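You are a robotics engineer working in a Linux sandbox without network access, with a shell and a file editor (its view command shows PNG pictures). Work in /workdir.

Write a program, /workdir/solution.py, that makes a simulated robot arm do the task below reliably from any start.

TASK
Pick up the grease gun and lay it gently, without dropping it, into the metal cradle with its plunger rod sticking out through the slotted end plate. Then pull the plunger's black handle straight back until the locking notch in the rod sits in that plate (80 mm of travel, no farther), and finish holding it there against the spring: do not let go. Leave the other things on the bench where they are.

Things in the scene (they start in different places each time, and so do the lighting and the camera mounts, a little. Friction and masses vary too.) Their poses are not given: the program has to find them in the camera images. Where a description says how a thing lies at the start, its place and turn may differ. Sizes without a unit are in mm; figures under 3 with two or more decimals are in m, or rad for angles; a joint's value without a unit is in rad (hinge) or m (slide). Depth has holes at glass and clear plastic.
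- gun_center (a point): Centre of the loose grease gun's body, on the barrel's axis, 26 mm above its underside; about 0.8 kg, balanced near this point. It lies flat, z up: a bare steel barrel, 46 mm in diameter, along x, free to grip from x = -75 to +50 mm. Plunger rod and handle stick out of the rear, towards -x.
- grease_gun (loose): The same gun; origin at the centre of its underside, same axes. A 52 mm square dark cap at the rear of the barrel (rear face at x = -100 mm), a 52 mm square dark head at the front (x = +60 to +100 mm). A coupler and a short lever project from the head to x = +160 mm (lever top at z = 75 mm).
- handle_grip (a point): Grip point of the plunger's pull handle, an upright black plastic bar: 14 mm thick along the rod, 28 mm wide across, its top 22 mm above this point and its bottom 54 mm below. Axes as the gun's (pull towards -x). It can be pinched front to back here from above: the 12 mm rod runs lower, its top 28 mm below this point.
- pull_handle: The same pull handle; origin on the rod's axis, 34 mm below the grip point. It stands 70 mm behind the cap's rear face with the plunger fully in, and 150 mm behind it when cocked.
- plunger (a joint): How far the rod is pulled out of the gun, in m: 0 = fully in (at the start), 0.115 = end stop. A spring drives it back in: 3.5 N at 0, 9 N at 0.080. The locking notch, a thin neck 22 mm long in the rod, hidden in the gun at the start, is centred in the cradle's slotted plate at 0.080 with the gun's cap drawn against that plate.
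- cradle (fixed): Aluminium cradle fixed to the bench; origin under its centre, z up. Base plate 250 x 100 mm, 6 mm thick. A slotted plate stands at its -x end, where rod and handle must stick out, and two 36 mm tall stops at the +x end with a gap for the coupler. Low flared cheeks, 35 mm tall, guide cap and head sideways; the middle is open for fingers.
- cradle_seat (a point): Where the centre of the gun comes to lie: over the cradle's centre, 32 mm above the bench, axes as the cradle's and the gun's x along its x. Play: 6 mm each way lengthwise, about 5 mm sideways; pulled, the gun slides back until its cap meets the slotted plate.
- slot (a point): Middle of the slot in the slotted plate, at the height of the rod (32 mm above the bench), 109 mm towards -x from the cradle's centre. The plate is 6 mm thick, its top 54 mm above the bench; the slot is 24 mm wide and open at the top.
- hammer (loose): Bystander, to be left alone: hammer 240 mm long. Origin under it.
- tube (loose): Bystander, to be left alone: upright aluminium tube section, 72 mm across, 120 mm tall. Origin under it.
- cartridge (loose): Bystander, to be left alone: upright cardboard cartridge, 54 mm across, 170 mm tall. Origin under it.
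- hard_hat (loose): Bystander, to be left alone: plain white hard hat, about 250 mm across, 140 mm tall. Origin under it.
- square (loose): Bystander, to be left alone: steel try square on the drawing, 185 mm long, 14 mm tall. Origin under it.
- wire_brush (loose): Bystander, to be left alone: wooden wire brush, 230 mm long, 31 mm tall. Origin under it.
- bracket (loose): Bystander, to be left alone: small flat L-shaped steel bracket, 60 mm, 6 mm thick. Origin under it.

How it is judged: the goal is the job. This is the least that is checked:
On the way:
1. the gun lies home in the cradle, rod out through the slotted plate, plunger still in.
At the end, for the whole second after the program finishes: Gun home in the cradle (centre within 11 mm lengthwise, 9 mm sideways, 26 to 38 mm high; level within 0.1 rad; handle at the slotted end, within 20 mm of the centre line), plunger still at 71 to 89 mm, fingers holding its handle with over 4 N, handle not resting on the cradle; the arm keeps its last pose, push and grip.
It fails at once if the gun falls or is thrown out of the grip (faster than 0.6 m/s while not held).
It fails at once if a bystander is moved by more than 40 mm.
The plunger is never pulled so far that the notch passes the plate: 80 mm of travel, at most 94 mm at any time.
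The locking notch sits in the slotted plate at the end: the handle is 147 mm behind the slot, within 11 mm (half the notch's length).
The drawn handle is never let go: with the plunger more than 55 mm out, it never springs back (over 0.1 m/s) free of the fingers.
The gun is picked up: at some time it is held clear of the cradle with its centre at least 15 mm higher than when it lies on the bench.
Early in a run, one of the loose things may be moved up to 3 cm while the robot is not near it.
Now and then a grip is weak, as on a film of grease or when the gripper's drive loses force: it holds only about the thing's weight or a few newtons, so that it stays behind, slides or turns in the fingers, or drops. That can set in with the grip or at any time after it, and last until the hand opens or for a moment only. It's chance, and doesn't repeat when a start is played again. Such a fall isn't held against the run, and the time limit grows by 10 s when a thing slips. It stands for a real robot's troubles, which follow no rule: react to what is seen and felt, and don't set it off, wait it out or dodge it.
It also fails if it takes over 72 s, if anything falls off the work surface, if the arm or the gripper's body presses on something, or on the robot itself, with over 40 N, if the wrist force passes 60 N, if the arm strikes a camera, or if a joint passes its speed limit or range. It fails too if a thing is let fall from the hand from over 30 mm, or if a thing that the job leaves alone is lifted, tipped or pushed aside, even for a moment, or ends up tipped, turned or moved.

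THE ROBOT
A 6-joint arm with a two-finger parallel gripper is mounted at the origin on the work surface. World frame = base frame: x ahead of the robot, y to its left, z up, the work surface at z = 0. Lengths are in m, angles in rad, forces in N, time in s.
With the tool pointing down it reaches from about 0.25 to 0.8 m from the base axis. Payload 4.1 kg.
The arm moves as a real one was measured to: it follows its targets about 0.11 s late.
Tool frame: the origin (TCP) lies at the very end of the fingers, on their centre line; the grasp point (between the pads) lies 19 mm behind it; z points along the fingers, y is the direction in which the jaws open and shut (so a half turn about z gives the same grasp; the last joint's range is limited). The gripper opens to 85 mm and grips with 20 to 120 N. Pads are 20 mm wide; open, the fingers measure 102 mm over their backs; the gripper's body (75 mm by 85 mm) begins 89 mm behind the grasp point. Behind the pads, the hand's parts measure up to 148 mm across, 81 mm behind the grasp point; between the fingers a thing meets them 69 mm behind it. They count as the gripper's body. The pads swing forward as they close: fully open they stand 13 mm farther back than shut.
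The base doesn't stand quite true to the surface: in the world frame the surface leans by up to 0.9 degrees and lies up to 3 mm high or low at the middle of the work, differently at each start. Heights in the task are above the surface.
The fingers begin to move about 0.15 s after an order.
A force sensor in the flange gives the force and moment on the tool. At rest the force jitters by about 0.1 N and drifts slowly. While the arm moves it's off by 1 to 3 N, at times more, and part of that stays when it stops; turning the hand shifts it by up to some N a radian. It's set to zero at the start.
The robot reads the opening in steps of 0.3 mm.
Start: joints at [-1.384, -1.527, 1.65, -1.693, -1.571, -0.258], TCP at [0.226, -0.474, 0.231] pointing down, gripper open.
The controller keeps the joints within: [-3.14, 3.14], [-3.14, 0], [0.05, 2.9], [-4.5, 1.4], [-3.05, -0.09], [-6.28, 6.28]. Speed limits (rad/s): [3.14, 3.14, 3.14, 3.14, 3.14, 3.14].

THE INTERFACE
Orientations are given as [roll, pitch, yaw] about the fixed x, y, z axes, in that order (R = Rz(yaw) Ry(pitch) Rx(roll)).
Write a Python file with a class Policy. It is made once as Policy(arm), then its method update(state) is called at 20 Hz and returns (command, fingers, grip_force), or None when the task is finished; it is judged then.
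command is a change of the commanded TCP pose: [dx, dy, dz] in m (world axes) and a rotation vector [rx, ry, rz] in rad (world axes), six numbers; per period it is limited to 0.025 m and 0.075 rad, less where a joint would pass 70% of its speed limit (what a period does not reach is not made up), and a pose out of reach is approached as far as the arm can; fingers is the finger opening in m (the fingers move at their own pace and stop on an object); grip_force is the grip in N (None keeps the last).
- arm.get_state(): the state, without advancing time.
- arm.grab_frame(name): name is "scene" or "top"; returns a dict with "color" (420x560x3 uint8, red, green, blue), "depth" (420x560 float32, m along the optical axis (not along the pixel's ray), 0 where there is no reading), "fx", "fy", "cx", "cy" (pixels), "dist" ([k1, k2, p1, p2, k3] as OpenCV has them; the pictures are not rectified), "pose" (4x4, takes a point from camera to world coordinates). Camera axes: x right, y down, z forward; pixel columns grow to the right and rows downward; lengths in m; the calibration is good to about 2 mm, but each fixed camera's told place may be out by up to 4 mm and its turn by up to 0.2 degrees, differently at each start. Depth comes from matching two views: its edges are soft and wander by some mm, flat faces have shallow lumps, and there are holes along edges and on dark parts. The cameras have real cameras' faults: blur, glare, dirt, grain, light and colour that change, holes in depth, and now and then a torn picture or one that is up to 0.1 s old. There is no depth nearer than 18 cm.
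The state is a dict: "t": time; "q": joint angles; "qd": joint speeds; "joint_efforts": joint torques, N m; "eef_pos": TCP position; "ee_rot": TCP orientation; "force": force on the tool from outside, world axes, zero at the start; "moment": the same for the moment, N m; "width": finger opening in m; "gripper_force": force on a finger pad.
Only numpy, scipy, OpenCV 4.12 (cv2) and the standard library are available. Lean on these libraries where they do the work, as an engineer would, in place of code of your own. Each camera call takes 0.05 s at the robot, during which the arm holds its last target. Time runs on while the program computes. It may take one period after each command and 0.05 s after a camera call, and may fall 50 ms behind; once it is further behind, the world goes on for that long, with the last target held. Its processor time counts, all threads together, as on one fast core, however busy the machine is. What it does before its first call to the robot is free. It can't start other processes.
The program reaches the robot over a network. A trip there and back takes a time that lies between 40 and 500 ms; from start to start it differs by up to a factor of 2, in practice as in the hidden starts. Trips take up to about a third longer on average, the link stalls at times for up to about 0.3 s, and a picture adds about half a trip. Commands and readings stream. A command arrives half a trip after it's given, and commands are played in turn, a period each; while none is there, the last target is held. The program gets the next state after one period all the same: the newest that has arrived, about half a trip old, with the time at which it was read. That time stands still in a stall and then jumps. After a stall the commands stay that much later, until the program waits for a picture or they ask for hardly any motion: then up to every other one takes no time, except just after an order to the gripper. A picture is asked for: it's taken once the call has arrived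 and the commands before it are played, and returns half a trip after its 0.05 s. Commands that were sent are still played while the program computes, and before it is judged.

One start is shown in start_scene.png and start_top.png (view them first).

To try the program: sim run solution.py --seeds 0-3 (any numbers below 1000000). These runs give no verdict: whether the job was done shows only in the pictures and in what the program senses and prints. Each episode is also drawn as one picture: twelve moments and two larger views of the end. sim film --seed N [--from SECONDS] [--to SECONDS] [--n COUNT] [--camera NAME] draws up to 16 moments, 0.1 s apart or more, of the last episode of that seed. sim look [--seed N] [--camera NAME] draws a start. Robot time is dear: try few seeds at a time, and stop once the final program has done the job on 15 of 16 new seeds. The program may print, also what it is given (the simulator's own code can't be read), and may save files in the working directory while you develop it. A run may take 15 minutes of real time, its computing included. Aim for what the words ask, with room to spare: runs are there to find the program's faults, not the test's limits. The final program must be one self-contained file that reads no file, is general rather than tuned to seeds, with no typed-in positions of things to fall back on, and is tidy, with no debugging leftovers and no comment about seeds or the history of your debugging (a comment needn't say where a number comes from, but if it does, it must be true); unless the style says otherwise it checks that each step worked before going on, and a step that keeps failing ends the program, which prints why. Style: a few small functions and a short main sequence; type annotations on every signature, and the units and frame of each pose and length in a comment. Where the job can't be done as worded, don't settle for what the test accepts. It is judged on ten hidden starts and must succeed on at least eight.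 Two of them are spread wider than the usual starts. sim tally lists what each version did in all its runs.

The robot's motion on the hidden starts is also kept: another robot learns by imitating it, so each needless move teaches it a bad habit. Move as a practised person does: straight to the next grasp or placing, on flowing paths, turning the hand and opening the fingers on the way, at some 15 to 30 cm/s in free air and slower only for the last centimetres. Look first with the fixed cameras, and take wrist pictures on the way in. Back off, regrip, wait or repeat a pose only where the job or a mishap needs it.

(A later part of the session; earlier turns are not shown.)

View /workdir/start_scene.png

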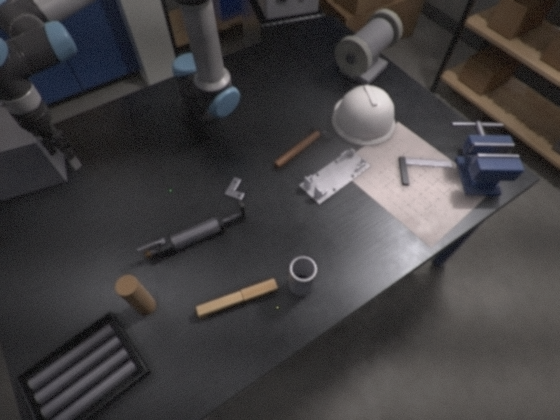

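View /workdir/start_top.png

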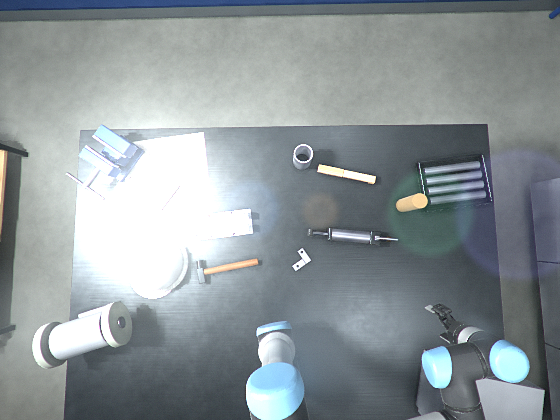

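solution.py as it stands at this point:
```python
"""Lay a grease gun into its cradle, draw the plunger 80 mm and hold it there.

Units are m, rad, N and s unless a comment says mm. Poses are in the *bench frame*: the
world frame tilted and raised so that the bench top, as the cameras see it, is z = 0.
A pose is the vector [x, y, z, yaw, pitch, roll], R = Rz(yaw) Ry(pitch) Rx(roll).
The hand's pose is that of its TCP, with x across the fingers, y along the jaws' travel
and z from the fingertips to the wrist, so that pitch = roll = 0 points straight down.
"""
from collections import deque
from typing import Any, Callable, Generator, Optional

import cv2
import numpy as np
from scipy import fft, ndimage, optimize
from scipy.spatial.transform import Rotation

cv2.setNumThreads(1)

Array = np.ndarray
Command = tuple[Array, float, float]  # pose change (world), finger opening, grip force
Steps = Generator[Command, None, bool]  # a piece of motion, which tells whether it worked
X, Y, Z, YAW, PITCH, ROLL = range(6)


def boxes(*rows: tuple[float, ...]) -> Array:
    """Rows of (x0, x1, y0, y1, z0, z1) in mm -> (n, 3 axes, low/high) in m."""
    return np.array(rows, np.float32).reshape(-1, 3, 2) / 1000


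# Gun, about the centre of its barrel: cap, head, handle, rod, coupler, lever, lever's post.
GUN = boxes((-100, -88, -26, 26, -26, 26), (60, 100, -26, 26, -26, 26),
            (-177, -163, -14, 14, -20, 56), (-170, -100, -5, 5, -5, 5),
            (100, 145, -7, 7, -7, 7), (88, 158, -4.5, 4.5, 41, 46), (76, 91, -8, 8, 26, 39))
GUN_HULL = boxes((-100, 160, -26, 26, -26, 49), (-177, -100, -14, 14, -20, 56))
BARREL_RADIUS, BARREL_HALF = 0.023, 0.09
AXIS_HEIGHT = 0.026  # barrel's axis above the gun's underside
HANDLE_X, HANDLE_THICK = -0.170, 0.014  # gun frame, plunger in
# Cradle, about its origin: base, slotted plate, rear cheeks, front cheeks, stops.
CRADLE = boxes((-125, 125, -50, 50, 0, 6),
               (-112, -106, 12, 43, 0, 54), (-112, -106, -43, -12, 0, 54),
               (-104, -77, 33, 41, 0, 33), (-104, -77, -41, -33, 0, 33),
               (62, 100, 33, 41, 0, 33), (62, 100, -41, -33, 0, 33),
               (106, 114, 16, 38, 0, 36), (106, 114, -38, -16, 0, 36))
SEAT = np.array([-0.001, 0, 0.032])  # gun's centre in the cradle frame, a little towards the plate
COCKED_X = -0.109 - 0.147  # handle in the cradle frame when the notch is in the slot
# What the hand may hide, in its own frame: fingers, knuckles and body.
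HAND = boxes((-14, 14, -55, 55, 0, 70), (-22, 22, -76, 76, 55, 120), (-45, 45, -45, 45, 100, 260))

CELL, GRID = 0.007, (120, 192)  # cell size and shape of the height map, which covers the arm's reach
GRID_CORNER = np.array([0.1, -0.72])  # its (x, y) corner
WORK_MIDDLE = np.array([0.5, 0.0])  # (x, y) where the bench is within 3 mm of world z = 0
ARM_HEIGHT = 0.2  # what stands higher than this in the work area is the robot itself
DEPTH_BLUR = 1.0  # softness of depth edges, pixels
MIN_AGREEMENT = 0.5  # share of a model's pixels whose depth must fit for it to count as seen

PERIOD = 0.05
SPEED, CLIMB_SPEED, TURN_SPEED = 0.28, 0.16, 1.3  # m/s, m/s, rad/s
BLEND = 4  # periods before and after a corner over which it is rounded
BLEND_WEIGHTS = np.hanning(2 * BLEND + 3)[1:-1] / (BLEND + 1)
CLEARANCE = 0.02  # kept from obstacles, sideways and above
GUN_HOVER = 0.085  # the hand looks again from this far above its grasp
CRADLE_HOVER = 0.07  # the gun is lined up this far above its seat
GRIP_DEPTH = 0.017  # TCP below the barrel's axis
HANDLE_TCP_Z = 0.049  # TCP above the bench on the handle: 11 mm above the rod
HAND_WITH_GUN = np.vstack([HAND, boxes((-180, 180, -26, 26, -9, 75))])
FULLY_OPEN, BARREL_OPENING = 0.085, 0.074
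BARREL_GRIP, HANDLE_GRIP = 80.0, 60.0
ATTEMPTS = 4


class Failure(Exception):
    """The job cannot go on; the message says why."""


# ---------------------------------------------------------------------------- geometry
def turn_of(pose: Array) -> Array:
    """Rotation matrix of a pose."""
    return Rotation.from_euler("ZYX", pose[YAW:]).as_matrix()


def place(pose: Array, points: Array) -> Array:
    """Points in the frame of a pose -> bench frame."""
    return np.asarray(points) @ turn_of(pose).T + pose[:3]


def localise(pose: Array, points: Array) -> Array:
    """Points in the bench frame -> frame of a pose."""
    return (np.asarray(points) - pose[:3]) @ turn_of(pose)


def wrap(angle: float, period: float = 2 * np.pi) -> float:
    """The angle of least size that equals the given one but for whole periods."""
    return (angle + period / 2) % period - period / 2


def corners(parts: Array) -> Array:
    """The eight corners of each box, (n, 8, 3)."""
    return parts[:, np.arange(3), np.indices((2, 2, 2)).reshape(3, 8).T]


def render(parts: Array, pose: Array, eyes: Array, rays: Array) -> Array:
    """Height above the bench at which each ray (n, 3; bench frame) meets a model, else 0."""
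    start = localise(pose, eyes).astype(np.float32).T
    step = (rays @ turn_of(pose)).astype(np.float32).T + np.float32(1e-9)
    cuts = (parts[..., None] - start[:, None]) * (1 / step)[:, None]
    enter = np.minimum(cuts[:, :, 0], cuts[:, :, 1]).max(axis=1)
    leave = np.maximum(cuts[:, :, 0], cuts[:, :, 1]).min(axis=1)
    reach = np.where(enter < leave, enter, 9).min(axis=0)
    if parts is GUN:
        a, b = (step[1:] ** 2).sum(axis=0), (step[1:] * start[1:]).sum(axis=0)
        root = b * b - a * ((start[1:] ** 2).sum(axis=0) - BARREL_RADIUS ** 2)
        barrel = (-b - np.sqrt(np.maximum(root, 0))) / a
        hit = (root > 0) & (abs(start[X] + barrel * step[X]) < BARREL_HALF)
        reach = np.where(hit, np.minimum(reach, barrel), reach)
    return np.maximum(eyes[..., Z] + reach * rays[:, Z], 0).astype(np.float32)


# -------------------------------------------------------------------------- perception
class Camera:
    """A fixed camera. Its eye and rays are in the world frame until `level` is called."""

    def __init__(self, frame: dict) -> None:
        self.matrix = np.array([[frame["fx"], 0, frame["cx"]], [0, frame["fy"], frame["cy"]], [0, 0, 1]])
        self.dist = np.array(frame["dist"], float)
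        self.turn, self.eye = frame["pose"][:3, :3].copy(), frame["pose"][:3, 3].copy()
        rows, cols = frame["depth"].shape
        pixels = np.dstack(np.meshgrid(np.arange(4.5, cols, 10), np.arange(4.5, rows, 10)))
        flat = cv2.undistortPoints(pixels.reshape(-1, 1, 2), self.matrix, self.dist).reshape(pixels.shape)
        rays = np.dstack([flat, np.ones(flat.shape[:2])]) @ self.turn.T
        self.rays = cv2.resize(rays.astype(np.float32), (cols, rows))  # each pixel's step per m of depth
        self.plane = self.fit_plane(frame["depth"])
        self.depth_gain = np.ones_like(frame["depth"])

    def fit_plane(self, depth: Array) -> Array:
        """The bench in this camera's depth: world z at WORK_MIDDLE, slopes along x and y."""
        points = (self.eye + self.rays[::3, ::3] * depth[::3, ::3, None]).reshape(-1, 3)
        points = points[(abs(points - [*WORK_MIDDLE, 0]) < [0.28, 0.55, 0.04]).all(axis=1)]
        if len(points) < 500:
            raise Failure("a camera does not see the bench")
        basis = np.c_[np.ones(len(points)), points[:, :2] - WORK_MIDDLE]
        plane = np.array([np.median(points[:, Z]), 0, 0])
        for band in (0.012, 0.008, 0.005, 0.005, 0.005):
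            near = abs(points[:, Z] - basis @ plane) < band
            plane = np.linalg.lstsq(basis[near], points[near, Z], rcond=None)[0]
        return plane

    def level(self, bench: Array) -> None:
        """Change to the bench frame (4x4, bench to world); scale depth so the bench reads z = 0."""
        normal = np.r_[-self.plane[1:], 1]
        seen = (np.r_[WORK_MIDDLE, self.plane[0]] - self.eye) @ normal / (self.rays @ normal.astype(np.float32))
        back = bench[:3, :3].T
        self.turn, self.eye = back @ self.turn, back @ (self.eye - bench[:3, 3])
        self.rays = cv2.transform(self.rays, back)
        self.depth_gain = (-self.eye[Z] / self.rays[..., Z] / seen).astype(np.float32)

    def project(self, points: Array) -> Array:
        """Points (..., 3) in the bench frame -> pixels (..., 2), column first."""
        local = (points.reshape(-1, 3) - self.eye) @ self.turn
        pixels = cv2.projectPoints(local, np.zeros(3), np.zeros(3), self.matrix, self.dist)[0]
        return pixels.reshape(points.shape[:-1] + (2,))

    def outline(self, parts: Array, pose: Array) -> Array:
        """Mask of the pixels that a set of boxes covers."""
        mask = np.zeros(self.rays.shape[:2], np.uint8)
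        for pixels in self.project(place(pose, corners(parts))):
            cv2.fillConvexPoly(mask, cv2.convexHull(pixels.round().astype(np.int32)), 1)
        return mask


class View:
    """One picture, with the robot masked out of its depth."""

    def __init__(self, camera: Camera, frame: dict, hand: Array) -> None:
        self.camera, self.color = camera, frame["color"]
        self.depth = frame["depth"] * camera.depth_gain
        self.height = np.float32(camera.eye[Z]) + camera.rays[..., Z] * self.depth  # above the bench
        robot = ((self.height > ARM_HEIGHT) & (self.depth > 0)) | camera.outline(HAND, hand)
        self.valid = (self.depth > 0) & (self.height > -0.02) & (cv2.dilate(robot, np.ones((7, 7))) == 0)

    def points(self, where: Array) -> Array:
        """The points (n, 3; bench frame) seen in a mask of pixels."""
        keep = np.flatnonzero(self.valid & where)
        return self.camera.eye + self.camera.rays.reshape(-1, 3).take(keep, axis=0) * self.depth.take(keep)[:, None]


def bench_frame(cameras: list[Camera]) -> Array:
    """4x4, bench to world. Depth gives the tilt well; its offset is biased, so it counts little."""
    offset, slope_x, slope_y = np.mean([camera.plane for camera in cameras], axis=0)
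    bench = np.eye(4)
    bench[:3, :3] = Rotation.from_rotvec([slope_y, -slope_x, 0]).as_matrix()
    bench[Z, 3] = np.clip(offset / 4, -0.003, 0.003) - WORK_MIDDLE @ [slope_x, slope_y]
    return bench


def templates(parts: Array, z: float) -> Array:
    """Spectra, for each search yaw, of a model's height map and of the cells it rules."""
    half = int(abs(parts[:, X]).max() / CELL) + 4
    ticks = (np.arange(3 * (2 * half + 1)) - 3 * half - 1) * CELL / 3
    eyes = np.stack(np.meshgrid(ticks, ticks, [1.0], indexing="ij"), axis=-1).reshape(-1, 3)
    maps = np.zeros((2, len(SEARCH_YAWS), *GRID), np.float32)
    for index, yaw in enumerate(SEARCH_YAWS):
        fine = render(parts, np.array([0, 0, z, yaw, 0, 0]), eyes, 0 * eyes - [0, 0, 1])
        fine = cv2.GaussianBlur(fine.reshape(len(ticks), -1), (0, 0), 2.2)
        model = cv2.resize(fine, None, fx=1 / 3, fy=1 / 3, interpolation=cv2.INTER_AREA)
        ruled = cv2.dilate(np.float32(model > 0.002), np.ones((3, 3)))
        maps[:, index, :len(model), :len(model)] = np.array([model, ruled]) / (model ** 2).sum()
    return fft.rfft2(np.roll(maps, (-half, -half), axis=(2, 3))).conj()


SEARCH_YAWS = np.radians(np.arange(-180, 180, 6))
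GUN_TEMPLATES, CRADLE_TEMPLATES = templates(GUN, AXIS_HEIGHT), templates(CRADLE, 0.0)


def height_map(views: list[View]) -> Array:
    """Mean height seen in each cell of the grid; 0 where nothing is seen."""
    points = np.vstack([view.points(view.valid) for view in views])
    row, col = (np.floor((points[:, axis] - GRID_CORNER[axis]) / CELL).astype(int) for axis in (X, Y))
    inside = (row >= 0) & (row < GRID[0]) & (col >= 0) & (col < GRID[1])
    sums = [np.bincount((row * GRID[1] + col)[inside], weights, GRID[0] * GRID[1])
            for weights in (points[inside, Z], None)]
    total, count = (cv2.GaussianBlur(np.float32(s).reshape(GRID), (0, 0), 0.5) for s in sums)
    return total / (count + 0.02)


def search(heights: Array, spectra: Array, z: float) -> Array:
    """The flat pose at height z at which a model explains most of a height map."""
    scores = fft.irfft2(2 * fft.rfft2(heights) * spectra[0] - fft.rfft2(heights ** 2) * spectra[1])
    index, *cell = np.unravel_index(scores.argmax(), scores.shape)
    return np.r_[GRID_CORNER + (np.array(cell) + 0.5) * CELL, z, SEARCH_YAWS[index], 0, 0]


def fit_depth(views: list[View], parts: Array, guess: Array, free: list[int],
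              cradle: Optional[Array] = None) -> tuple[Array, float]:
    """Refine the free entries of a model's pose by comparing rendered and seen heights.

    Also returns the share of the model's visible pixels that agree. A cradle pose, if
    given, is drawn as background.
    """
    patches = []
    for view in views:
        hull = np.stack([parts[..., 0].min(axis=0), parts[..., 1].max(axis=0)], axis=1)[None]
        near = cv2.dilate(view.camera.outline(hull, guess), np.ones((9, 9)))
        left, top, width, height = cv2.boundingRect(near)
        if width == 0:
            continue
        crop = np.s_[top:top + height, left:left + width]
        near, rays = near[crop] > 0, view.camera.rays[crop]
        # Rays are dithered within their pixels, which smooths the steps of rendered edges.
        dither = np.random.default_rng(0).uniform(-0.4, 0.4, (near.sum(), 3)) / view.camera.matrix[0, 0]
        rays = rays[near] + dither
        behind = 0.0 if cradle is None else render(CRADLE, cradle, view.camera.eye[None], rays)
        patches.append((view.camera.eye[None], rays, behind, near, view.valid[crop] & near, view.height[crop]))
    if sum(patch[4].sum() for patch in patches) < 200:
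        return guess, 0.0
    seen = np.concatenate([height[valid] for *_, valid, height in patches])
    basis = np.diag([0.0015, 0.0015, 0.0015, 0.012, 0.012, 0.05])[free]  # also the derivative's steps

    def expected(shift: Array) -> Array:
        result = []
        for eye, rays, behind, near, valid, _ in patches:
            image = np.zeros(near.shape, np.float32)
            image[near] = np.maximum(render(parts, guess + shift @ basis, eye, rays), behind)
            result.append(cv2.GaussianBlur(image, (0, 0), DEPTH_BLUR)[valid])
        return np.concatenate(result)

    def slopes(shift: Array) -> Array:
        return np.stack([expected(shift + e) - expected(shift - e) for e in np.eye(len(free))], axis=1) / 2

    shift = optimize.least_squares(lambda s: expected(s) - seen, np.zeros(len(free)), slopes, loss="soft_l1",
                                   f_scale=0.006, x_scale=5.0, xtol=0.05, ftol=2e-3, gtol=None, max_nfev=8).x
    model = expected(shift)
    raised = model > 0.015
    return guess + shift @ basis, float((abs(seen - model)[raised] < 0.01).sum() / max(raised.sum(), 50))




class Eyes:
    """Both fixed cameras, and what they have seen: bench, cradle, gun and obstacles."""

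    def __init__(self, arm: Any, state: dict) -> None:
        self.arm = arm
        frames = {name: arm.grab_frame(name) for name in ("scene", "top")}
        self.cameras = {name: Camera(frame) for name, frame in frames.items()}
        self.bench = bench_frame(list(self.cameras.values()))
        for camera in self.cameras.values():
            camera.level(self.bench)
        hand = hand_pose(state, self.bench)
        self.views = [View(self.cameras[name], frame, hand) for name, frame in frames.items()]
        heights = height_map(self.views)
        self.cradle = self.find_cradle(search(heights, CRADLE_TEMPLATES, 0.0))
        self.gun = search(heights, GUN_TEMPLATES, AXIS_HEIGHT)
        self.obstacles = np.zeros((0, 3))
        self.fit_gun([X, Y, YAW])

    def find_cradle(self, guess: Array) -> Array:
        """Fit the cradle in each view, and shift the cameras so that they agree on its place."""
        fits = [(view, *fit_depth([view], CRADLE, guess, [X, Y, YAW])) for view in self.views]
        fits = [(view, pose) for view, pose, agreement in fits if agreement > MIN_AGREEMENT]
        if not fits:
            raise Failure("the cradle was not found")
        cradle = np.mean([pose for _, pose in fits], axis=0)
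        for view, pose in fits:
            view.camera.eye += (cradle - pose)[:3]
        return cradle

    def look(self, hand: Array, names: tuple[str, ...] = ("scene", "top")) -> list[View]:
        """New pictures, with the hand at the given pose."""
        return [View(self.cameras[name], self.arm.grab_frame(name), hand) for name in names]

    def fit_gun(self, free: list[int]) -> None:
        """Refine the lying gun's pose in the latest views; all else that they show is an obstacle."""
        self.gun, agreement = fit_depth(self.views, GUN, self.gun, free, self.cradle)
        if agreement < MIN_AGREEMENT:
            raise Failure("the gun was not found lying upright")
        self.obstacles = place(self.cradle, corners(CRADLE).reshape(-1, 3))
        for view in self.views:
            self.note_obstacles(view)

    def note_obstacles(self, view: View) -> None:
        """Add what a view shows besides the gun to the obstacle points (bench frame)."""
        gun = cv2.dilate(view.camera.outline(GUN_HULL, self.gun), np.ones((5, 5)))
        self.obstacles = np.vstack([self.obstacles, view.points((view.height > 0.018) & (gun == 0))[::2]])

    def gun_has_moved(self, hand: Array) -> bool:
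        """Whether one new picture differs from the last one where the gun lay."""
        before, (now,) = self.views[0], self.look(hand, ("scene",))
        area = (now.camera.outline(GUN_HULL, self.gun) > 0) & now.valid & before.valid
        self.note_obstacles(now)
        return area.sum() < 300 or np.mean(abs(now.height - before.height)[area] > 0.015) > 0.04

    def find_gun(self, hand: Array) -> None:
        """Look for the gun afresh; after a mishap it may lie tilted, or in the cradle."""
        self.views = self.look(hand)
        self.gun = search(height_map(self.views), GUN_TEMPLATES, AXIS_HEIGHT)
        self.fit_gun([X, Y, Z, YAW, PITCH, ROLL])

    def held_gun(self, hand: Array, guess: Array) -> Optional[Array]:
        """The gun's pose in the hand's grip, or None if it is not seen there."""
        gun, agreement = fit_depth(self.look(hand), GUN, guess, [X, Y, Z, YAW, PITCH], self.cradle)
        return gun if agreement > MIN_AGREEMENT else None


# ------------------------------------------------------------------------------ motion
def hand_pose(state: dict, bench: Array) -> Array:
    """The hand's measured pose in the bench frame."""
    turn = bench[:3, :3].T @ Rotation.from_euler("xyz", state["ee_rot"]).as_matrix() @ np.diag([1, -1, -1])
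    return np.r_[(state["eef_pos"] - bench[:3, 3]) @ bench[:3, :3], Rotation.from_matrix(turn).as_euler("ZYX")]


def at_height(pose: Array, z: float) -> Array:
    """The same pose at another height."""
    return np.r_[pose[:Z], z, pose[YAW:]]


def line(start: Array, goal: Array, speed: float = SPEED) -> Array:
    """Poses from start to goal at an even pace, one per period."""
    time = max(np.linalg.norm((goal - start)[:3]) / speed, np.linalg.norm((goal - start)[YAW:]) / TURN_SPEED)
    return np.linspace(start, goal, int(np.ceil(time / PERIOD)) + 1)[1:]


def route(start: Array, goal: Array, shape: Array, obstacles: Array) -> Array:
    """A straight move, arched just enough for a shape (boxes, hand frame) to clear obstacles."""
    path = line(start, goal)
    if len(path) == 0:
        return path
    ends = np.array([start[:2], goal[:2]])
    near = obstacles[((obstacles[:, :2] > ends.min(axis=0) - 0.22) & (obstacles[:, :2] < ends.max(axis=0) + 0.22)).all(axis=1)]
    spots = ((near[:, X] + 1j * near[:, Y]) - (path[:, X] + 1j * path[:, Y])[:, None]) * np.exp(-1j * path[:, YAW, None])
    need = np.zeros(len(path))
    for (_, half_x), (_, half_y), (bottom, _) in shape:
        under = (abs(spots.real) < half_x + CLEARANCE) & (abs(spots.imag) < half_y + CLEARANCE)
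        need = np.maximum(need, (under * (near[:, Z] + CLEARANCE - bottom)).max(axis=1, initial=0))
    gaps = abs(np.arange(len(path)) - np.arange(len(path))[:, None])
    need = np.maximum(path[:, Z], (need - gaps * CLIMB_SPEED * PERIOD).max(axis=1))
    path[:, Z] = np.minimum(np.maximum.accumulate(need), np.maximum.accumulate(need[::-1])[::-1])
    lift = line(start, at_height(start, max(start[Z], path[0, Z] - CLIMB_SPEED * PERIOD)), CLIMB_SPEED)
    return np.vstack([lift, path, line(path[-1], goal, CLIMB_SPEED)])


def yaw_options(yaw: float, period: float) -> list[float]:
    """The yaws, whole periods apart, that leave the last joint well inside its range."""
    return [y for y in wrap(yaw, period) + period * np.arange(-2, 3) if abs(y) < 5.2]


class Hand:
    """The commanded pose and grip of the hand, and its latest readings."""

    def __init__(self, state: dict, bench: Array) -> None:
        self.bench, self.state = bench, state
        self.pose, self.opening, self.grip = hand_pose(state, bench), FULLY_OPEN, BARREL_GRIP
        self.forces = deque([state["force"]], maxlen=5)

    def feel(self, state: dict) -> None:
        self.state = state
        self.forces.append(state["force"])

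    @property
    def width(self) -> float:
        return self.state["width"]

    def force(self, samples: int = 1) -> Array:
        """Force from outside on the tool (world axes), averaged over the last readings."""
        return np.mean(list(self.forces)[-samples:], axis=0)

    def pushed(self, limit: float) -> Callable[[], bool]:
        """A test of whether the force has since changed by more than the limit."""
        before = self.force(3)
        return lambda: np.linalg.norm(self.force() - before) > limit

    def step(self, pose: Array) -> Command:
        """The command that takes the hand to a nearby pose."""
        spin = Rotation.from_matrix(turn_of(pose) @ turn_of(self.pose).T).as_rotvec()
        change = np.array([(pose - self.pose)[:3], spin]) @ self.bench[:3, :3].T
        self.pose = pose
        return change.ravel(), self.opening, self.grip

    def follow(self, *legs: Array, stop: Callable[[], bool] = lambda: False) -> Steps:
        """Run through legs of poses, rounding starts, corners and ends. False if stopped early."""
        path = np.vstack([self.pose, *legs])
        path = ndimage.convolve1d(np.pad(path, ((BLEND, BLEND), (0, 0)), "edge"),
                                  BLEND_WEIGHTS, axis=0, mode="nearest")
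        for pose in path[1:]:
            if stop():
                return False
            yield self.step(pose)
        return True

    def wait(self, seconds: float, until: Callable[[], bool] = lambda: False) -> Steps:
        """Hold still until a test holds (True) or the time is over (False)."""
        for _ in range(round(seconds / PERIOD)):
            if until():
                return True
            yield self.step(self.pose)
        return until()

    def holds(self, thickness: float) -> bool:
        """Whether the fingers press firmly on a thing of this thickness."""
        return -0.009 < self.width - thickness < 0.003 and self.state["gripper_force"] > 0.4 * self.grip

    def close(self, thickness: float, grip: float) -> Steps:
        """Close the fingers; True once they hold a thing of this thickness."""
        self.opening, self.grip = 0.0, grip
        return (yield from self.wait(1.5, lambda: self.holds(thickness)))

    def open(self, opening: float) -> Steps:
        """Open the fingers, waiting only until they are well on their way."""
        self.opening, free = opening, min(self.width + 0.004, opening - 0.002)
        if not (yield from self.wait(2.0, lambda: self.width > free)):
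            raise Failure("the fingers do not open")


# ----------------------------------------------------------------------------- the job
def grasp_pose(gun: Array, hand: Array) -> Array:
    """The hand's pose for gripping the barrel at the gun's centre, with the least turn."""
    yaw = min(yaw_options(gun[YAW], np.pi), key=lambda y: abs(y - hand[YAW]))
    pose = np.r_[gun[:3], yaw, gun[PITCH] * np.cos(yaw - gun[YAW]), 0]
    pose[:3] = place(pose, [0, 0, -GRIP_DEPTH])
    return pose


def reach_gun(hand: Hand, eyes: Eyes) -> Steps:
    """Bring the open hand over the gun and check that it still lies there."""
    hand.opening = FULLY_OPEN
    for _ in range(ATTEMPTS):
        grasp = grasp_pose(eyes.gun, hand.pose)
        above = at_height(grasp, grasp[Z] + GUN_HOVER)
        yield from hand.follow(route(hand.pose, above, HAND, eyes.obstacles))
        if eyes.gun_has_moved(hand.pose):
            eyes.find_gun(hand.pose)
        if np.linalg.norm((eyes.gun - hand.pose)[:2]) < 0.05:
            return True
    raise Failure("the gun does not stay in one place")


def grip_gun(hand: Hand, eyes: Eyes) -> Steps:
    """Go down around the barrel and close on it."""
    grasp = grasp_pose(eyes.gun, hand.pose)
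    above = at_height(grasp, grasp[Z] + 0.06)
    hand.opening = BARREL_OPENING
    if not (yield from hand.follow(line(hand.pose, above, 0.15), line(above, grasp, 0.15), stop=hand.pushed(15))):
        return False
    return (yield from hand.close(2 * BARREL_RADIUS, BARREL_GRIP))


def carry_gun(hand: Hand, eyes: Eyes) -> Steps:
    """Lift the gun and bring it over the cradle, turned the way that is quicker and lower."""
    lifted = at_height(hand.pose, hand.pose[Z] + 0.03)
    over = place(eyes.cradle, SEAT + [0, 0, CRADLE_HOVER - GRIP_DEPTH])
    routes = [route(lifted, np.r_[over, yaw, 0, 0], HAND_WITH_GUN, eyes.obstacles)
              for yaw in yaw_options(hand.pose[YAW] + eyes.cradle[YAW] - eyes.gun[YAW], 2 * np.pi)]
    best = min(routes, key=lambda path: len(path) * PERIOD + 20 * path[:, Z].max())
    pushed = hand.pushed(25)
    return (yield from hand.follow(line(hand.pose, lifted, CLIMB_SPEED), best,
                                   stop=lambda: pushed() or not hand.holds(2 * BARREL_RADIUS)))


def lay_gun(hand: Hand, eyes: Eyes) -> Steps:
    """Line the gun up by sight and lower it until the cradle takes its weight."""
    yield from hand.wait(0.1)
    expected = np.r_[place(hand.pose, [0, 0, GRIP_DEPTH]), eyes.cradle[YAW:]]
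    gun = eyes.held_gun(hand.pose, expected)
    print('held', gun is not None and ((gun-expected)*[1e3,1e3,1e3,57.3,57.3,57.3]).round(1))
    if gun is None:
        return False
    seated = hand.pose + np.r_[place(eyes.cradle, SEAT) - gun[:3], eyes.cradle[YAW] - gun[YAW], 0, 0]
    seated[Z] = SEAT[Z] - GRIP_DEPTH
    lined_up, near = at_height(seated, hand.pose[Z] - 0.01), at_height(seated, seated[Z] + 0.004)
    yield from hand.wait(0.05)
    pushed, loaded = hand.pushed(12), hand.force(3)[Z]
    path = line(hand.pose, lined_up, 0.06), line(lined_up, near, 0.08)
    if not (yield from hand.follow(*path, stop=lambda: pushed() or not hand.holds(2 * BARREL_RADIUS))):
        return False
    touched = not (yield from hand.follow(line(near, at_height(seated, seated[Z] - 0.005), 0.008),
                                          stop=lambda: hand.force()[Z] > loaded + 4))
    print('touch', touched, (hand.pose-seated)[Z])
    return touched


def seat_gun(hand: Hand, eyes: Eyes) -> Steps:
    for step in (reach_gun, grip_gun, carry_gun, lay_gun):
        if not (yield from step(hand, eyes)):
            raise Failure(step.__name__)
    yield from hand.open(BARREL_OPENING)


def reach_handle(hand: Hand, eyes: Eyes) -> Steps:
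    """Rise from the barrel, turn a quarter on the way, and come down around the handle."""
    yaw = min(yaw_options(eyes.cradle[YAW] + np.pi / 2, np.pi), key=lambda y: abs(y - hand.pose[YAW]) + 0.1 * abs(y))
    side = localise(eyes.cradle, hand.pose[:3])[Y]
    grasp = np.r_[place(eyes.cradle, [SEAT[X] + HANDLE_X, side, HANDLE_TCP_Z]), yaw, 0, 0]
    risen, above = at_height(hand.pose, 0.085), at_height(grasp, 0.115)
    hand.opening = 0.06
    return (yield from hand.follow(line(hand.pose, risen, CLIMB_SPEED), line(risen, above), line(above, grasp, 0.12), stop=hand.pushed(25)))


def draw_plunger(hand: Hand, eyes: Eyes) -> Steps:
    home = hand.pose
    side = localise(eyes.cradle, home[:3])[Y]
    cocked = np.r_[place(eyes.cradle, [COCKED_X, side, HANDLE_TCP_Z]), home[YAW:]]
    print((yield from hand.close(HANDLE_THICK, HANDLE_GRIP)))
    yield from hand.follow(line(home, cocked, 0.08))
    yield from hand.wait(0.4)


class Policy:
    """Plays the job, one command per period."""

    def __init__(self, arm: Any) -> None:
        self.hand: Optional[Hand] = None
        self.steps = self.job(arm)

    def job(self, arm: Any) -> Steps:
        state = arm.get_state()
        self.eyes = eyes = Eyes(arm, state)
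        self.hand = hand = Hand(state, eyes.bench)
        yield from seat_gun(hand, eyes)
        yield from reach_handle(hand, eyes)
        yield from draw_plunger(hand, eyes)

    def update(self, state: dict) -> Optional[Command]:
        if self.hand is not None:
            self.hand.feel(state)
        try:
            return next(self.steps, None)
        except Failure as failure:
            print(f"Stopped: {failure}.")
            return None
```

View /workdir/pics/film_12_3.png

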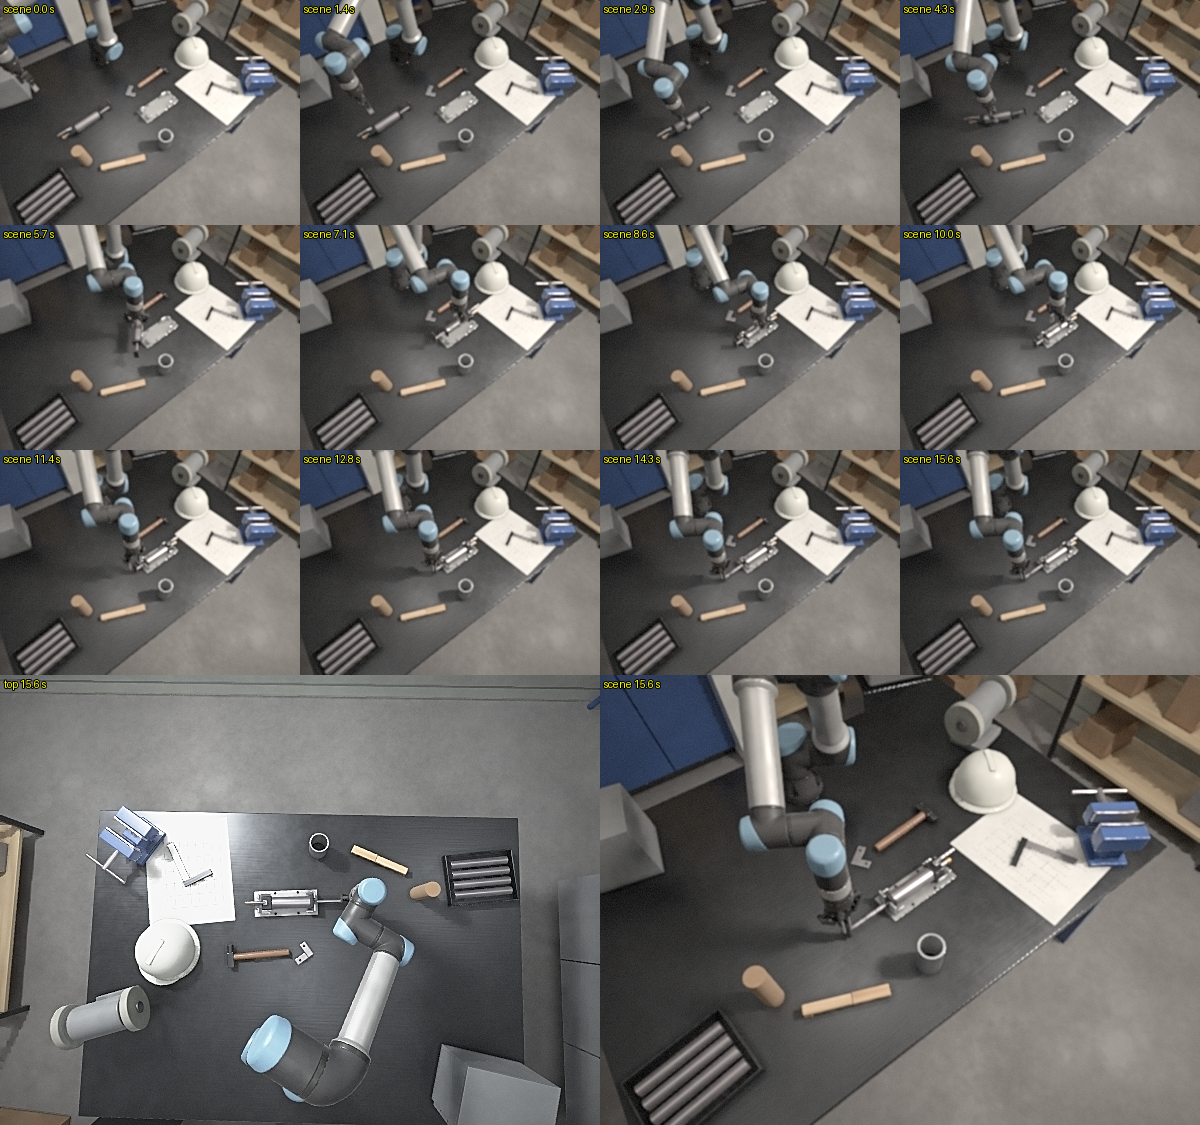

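```bash
cd /workdir; python - <<'E'
s=open('part2.py').read()
def rep(a,b):
    global s
    assert s.count(a)==1,a
    s=s.replace(a,b)
rep(s[s.index('class Eyes'):s.index('# ------------------------------------------------------------------------------ motion')],'''class Eyes:
    """Both fixed cameras, and what they have seen: bench, cradle, gun and obstacle points."""

    def __init__(self, arm: Any, state: dict) -> None:
        self.arm = arm
        frames = {name: arm.grab_frame(name) for name in ("scene", "top")}
        self.cameras = {name: Camera(frame) for name, frame in frames.items()}
        self.bench = bench_frame(list(self.cameras.values()))
        for camera in self.cameras.values():
            camera.level(self.bench)
        hand = hand_pose(state, self.bench)
        self.views = [View(self.cameras[name], frame, hand) for name, frame in frames.items()]
        heights = height_map(self.views)
        self.cradle = self.fit_cradle(search(heights, CRADLE_TEMPLATES, 0.0))
        self.obstacles = place(self.cradle, corners(CRADLE).reshape(-1, 3))
        self.gun = np.zeros(6)
        if not self.fit_gun(search(heights, GUN_TEMPLATES, AXIS_HEIGHT), [X, Y, YAW]):
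            raise Failure("the gun was not found")

    def look(self, hand: Array, names: tuple[str, ...] = ("scene", "top")) -> list[View]:
        """New pictures, with the hand at the given pose."""
        return [View(self.cameras[name], self.arm.grab_frame(name), hand) for name in names]

    def fit_cradle(self, guess: Array) -> Array:
        """Fit the cradle in each view, and shift the cameras so that they agree on its place."""
        fits = [(view, *fit_depth([view], CRADLE, guess, [X, Y, YAW])) for view in self.views]
        fits = [(view, pose) for view, pose, agreement in fits if agreement > MIN_AGREEMENT]
        if not fits:
            raise Failure("the cradle was not found")
        if (abs(fits[0][1] - fits[-1][1]) > [0.018, 0.018, 1, 0.06, 1, 1]).any():
            raise Failure("the cameras disagree on the cradle's place")
        cradle = np.mean([pose for _, pose in fits], axis=0)
        for view, pose in fits:
            view.camera.eye += (cradle - pose)[:3]
        return cradle

    def fit_gun(self, guess: Array, free: list[int]) -> bool:
        """Refine the lying gun's pose in the latest views; False if they do not bear it out."""
        gun, agreement = fit_depth(self.views, GUN, guess, free, self.cradle)
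        print('fit', (gun*[1e3,1e3,1e3,57.3,57.3,57.3]).round(1), round(agreement,2))  # DEV
        if agreement < MIN_AGREEMENT or abs(gun[ROLL]) > 0.5:
            return False
        self.gun = gun
        for view in self.views:
            self.note_obstacles(view)
        return True

    def note_obstacles(self, view: View) -> None:
        """Add what a view shows besides the gun to the obstacle points."""
        gun = cv2.dilate(view.camera.outline(GUN_HULL, self.gun), np.ones((5, 5)))
        self.obstacles = np.vstack([self.obstacles, view.points((view.height > 0.018) & (gun == 0))[::2]])

    def gun_has_moved(self, hand: Array) -> bool:
        """Whether one new picture differs from the last one where the gun lay."""
        before, (now,) = self.views[0], self.look(hand, ("scene",))
        area = (now.camera.outline(GUN_HULL, self.gun) > 0) & now.valid & before.valid
        print('changed', area.sum(), np.mean(abs(now.height - before.height)[area] > 0.015).round(3))  # DEV
        if area.sum() < 300 or np.mean(abs(now.height - before.height)[area] > 0.015) > 0.04:
            return True
        self.note_obstacles(now)
        return False

    def find_gun(self, hand: Array) -> bool:
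        """Look for the gun afresh; after a mishap it may lie tilted, or in the cradle."""
        self.views = self.look(hand)
        if not self.fit_gun(search(height_map(self.views), GUN_TEMPLATES, AXIS_HEIGHT), [X, Y, Z, YAW, PITCH, ROLL]):
            return False
        if self.gun[Z] < AXIS_HEIGHT + 0.003 and abs(self.gun[PITCH]) < 0.03:  # flat on the bench
            self.gun[[Z, PITCH, ROLL]] = AXIS_HEIGHT, 0, 0
        return True

    def gun_is_home(self) -> bool:
        """Whether the gun, as last located, lies in its seat."""
        turn = [wrap(self.gun[YAW] - self.cradle[YAW]), *self.gun[PITCH:]]
        error = np.r_[localise(self.cradle, self.gun[:3]) - SEAT, turn]
        return bool((abs(error) < [0.01, 0.009, 0.006, 0.08, 0.04, 0.25]).all())

    def held_gun(self, hand: Array, expected: Array) -> Optional[Array]:
        """The gun's pose in the grip, or None if it is not seen there."""
        for _ in range(2):
            views = self.look(hand)
            gun, agreement = fit_depth(views, GUN, expected, [X, Y, Z, YAW, PITCH], self.cradle)
            print('held', ((gun-expected)*[1e3,1e3,1e3,57.3,57.3,57.3]).round(1), round(agreement,2))  # DEV
            centred = abs(localise(expected, gun[:3])[Y]) < 0.012 and abs(gun[YAW] - expected[YAW]) < 0.05
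            if agreement > MIN_AGREEMENT and centred:
                return gun
        return None


def first_look(arm: Any, state: dict) -> Eyes:
    """Survey the bench, taking new pictures if the first ones are spoilt."""
    for _ in range(ATTEMPTS):
        try:
            return Eyes(arm, state)
        except Failure as failure:
            print(f"Looking again: {failure}.")
    return Eyes(arm, state)


''')
rep(s[s.index('    def holds(self'):],'''    def creep_down(self, floor: float, until: Callable[[], bool]) -> Steps:
        """Sink slowly until a test holds; False if the TCP gets to the floor height first.

        The command never leads the measured height by more than CREEP_LEAD, which bounds
        the contact force however late the readings are.
        """
        for _ in range(round(12 / PERIOD)):
            if until() or self.pose[Z] <= floor:
                break
            lowest = min(hand_pose(self.state, self.bench)[Z] - CREEP_LEAD, self.pose[Z])
            yield self.step(at_height(self.pose, max(self.pose[Z] - CREEP_SPEED * PERIOD, lowest)))
        return (yield from self.wait(0.3, until))

    def spans(self, thickness: float) -> bool:
        """Whether a thing of this thickness is between the pads, which give by some mm."""
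        return -0.009 < self.width - thickness < 0.003

    def holds(self, thickness: float) -> bool:
        """Whether the fingers press firmly on a thing of this thickness."""
        return self.spans(thickness) and self.state["gripper_force"] > 0.4 * GRIP

    def close(self, thickness: float) -> Steps:
        """Close on a thing of this thickness, gripping anew if the hold is weak."""
        for _ in range(ATTEMPTS):
            self.opening = 0.0
            if (yield from self.wait(1.2, lambda: self.holds(thickness))):
                return True
            if not self.spans(thickness):
                return False
            print("The grip is weak: gripping anew.")
            yield from self.open(thickness + 0.025, gap=0.02)
        return False

    def open(self, opening: float, gap: float = 0.008) -> Steps:
        """Open the fingers, waiting only until they have parted by the gap."""
        self.opening, free = opening, min(self.width + gap, opening - 0.002)
        if not (yield from self.wait(2.0, lambda: self.width > free)):
            raise Failure("the fingers do not open")
        return True


# ----------------------------------------------------------------------------- the job
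def grasp_pose(gun: Array, hand: Array) -> Array:
    """The hand's pose for gripping the barrel at the gun's centre, with the least turn."""
    yaw = min(yaw_options(gun[YAW], np.pi), key=lambda y: abs(y - hand[YAW]))
    pose = np.r_[gun[:3], yaw, gun[PITCH] * np.cos(yaw - gun[YAW]), 0]
    pose[:3] = place(pose, [0, 0, -GRIP_DEPTH])
    return pose


def reach_gun(hand: Hand, eyes: Eyes) -> Steps:
    """Bring the open hand over the gun and check that the gun still lies there."""
    grasp = grasp_pose(eyes.gun, hand.pose)
    yield from hand.follow(route(hand.pose, at_height(grasp, grasp[Z] + GUN_HOVER), HAND, eyes.obstacles))
    if eyes.gun_has_moved(hand.pose):
        return eyes.find_gun(hand.pose) and np.linalg.norm((eyes.gun - hand.pose)[:2]) < 0.06
    return True


def grip_gun(hand: Hand, eyes: Eyes) -> Steps:
    """Go down around the barrel and close on it."""
    grasp = grasp_pose(eyes.gun, hand.pose)
    above = at_height(grasp, grasp[Z] + 0.065)
    hand.opening = BARREL_OPENING
    path = line(hand.pose, above, 0.15), line(above, grasp, 0.15)
    return (yield from hand.follow(*path, stop=hand.pushed(15))) and (yield from hand.close(BARREL))


def carry_gun(hand: Hand, eyes: Eyes) -> Steps:
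    """Lift the gun and bring it over the cradle, turning it the way that is quicker and lower."""
    lifted = at_height(hand.pose, hand.pose[Z] + 0.03)
    over = place(eyes.cradle, SEAT + [0, 0, CRADLE_HOVER - GRIP_DEPTH])
    routes = [route(lifted, np.r_[over, yaw, 0, 0], HAND_WITH_GUN, eyes.obstacles)
              for yaw in yaw_options(hand.pose[YAW] + eyes.cradle[YAW] - eyes.gun[YAW], 2 * np.pi)]
    best = min(routes, key=lambda path: len(path) * PERIOD + 20 * path[:, Z].max())
    return (yield from hand.follow(line(hand.pose, lifted, CLIMB_SPEED), best,
                                   stop=lambda: not hand.spans(BARREL) or np.linalg.norm(hand.force(3)[:2]) > 20))


def seating_pose(hand: Array, gun: Array, seat: Array) -> Array:
    """The hand's pose that brings the gun, held as seen, to its seat."""
    pose = hand + np.r_[0, 0, 0, seat[YAW] - gun[YAW], -gun[PITCH] * np.cos(hand[YAW] - gun[YAW]), 0]
    pose[:3] += seat[:3] - place(pose, localise(hand, gun[:3]))
    return pose


def lay_gun(hand: Hand, eyes: Eyes) -> Steps:
    """Line the gun up by sight, lower it until the cradle takes its weight, and let go."""
    yield from hand.wait(0.1)
    seat = np.r_[place(eyes.cradle, SEAT), eyes.cradle[YAW:]]
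    expected = np.r_[place(hand.pose, [0, 0, GRIP_DEPTH]), seat[YAW:]]
    gun = eyes.held_gun(hand.pose, expected)
    if gun is None:
        return False
    doubt = 0.008  # in the height at which it will touch
    if abs(gun[Z] - expected[Z]) < 0.007 and abs(gun[PITCH]) < 0.03:  # it has not slipped
        gun[Z], gun[PITCH], doubt = expected[Z], 0, 0.004
    seated = seating_pose(hand.pose, gun, seat)
    lined_up, near = at_height(seated, seated[Z] + CRADLE_HOVER - 0.01), at_height(seated, seated[Z] + doubt)
    pushed, loaded = hand.pushed(12), hand.force(3)[Z]
    path = line(hand.pose, lined_up, 0.08), line(lined_up, near, 0.08)
    if not (yield from hand.follow(*path, stop=lambda: pushed() or not hand.spans(BARREL))):
        return False
    if not (yield from hand.creep_down(seated[Z] - 2 * doubt, lambda: hand.force()[Z] > loaded + 4)):
        return False
    print('touch', ((hand.pose-seated)[Z]*1e3).round(1))  # DEV
    side = localise(seat, hand.pose[:3])[Y]  # the jaws centre the gun, so this is where the arm finds it
    eyes.gun = np.r_[place(seat, [0, side, 0]), seat[YAW:]]
    return (yield from hand.open(LOOSE_OPENING))


def handle_pose(eyes: Eyes, x: float, yaw: float) -> Array:
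    """The hand's pose on the handle when that is at x in the cradle frame, in line with the gun."""
    side = localise(eyes.cradle, eyes.gun[:3])[Y]
    return np.r_[place(eyes.cradle, [x, side, HANDLE_TCP_Z]), yaw, 0, 0]


def reach_handle(hand: Hand, eyes: Eyes) -> Steps:
    """Rise from the barrel, turn a quarter on the way, and come down around the handle."""
    yaw = min(yaw_options(eyes.cradle[YAW] + np.pi / 2, np.pi), key=lambda y: abs(y - hand.pose[YAW]) + 0.1 * abs(y))
    grasp = handle_pose(eyes, localise(eyes.cradle, eyes.gun[:3])[X] + HANDLE_X, yaw)
    risen, above = at_height(hand.pose, max(hand.pose[Z], 0.09)), at_height(grasp, 0.115)
    hand.opening = LOOSE_OPENING
    path = line(hand.pose, risen, CLIMB_SPEED), line(risen, above), line(above, grasp, 0.12)
    return (yield from hand.follow(*path, stop=hand.pushed(30)))


def draw_plunger(hand: Hand, eyes: Eyes) -> Steps:
    """Pinch the handle and draw it to the notch. If the grip fails, ease it back in and grip anew."""
    home, cocked = hand.pose, handle_pose(eyes, COCKED_X, hand.pose[YAW])
    backwards, slack = place(eyes.cradle, [-1, 0, 0]) - eyes.cradle[:3], hand.force(3)

    def pull() -> float:
        return (slack - hand.force(3)) @ backwards

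    def trouble() -> bool:
        return not hand.holds(HANDLE_THICK) or pull() > 25

    for _ in range(ATTEMPTS):
        if not (yield from hand.close(HANDLE_THICK)):
            return False
        drawn = yield from hand.follow(line(home, cocked, 0.09), stop=trouble)
        if drawn and not (yield from hand.wait(0.4, trouble)) and pull() > 4.5:
            print(f"Done: the handle is held at the notch against {pull():.1f} N.")
            return True
        print("The handle is not held as it should be: easing it back in.")
        yield from hand.follow(line(hand.pose, home, 0.08))
        yield from hand.open(0.045, gap=0.02)
    return False


def recover(hand: Hand, eyes: Eyes, lookout: Array) -> Steps:
    """Set down what is still held, back off, and find the gun again."""
    if hand.spans(BARREL) and hand.opening == 0:
        yield from hand.wait(0.2)
        loaded = hand.force(3)[Z]
        yield from hand.creep_down(AXIS_HEIGHT - GRIP_DEPTH, lambda: hand.force()[Z] > min(loaded + 4, -3))
    yield from hand.open(BARREL_OPENING)
    yield from hand.follow(line(hand.pose, at_height(hand.pose, max(hand.pose[Z], 0.12)), CLIMB_SPEED))
    if eyes.find_gun(hand.pose):
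        return True
    yield from hand.follow(route(hand.pose, lookout, HAND, eyes.obstacles))
    if not eyes.find_gun(hand.pose):
        raise Failure("the gun is not seen lying upright")
    return True


class Policy:
    """Plays the job, one command per period."""

    def __init__(self, arm: Any) -> None:
        self.hand: Optional[Hand] = None
        self.steps = self.job(arm)

    def job(self, arm: Any) -> Steps:
        """The main sequence; after a step that fails it takes stock and goes on from what it sees."""
        state = arm.get_state()
        eyes = first_look(arm, state)
        self.eyes = eyes  # DEV
        self.hand = hand = Hand(state, eyes.bench)
        lookout = hand.pose
        for attempts_left in reversed(range(ATTEMPTS)):
            seating = () if eyes.gun_is_home() else (reach_gun, grip_gun, carry_gun, lay_gun)
            for step in (*seating, reach_handle, draw_plunger):
                if not (yield from step(hand, eyes)):
                    print(f"{step.__name__} failed at {hand.state['t']:.1f} s.")
                    break
            else:
                return True
            if attempts_left:
                yield from recover(hand, eyes, lookout)
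        raise Failure(f"{step.__name__} still fails after {ATTEMPTS} attempts")

    def update(self, state: dict) -> Optional[Command]:
        if self.hand is not None:
            self.hand.feel(state)
        try:
            return next(self.steps, None)
        except Failure as failure:
            print(f"Stopped: {failure}.")
            return None
''')
rep("self.pose, self.opening, self.grip = hand_pose(state, bench), FULLY_OPEN, BARREL_GRIP","self.pose, self.opening = hand_pose(state, bench), FULLY_OPEN")
rep("self.opening, self.grip\n","self.opening, GRIP\n")
open('part2.py','w').write(s)
s=open('part1.py').read()
rep("FULLY_OPEN, BARREL_OPENING = 0.085, 0.074\nBARREL_GRIP, HANDLE_GRIP = 80.0, 60.0","FULLY_OPEN, BARREL_OPENING, LOOSE_OPENING = 0.085, 0.076, 0.06\nGRIP = 60.0\nCREEP_SPEED, CREEP_LEAD = 0.008, 0.0016")
rep("BARREL_RADIUS, BARREL_HALF = 0.023, 0.09","BARREL, BARREL_HALF = 0.046, 0.09  # diameter, half length")
rep("BARREL_RADIUS ** 2","(BARREL / 2) ** 2")
open('part1.py','w').write(s)
E
cat > go.sh <<'E'
cat part1.py part2.py > s.py; grep -v '# DEV' s.py > solution.py; cat s.py hook.py > dev.py; sim run dev.py --seeds $1
E
sh go.sh 4-9
```

```text
seed 4: ran (15.73 s)
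  peaks (forces smoothed over 0.04 s; joint_speed as a share of its limit): {'wrist_N': 12.68, 'joint_speed': 0.5}
  printed:
    fit [ 467.9 -419.1   26.   -63.9    0.     0. ] 0.88
    changed 2334 0.021
    held [-4.7  1.4 -1.6  0.3 -1.1  0. ] 0.75
    touch 0.4
    Done: the handle is held at the notch against 9.6 N.
    /workdir/data/run_1799216539167_5839.pkl
seed 5: ran (14.95 s)
  peaks (forces smoothed over 0.04 s; joint_speed as a share of its limit): {'wrist_N': 15.77, 'joint_speed': 0.49}
  printed:
    fit [ 419.1 -245.5   26.    43.6    0.     0. ] 0.89
    changed 1444 0.026
    held [-1.   0.2 -1.  -0.1 -0.2  0. ] 0.68
    touch -0.2
    Done: the handle is held at the notch against 9.0 N.
    /workdir/data/run_1799216539178_5838.pkl
seed 6: ran (14.74 s)
  peaks (forces smoothed over 0.04 s; joint_speed as a share of its limit): {'wrist_N': 21.07, 'joint_speed': 0.5}
  printed:
    fit [ 478.  -229.9   26.    33.4    0.     0. ] 0.89
    changed 1589 0.014
    held [-2.1  2.9 -2.2  0.1 -1.3  0. ] 0.73
    touch -0.0
    Done: the handle is held at the notch against 9.7 N.
    /workdir/data/run_1799216539283_5843.pkl
seed 7: ran (19.96 s)
  peaks (forces smoothed over 0.04 s; joint_speed as a share of its limit): {'wrist_N': 23.66, 'joint_speed': 0.32}
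  printed:
    fit [ 522.4 -221.6   26.   -58.8    0.     0. ] 0.88
    changed 1513 0.004
    carry_gun failed at 4.5 s.
    fit [ 5.324e+02 -2.149e+02  2.610e+01 -6.020e+01  6.000e-01 -5.000e-01] 0.91
    changed 1167 0.0
    held [-2.3  0.5  0.2  0.2 -0.8  0. ] 0.78
    touch -0.4
    Done: the handle is held at the notch against 9.3 N.
    /workdir/data/run_1799216539330_5840.pkl
seed 8: ran (15.49 s)
  peaks (forces smoothed over 0.04 s; joint_speed as a share of its limit): {'wrist_N': 13.39, 'joint_speed': 0.33}
  printed:
    fit [ 488.2 -347.3   26.   -28.1    0.     0. ] 0.9
    changed 1539 0.418
    fit [ 5.032e+02 -3.449e+02  2.490e+01 -2.800e+01 -0.000e+00 -5.000e-01] 0.88
    held [ 3.3 -3.  -2.8 -0.9 -1.1  0. ] 0.76
    touch 0.4
    Done: the handle is held at the notch against 10.5 N.
    /workdir/data/run_1799216594782_6449.pkl
seed 9: ran (16.31 s)
  peaks (forces smoothed over 0.04 s; joint_speed as a share of its limit): {'wrist_N': 12.66, 'joint_speed': 0.34}
  printed:
    fit [ 549.6 -327.    26.   -35.3    0.     0. ] 0.85
    changed 1671 0.53
    fit [ 567.  -319.    22.   -34.9   -1.     0.9] 0.89
    held [ 1.1  2.7 -0.1 -0.8 -1.2  0. ] 0.79
    touch -0.8
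    Done: the handle is held at the notch against 9.6 N.
    /workdir/data/run_1799216597210_6453.pkl
seed 4 drawn, picture: /workdir/pics/film_18_4.png
seed 5 drawn, picture: /workdir/pics/film_18_5.png
seed 6 drawn, picture: /workdir/pics/film_18_6.png
seed 7 drawn, picture: /workdir/pics/film_18_7.png
seed 8 drawn, picture: /workdir/pics/film_18_8.png
seed 9 drawn, picture: /workdir/pics/film_18_9.png
6 run
```

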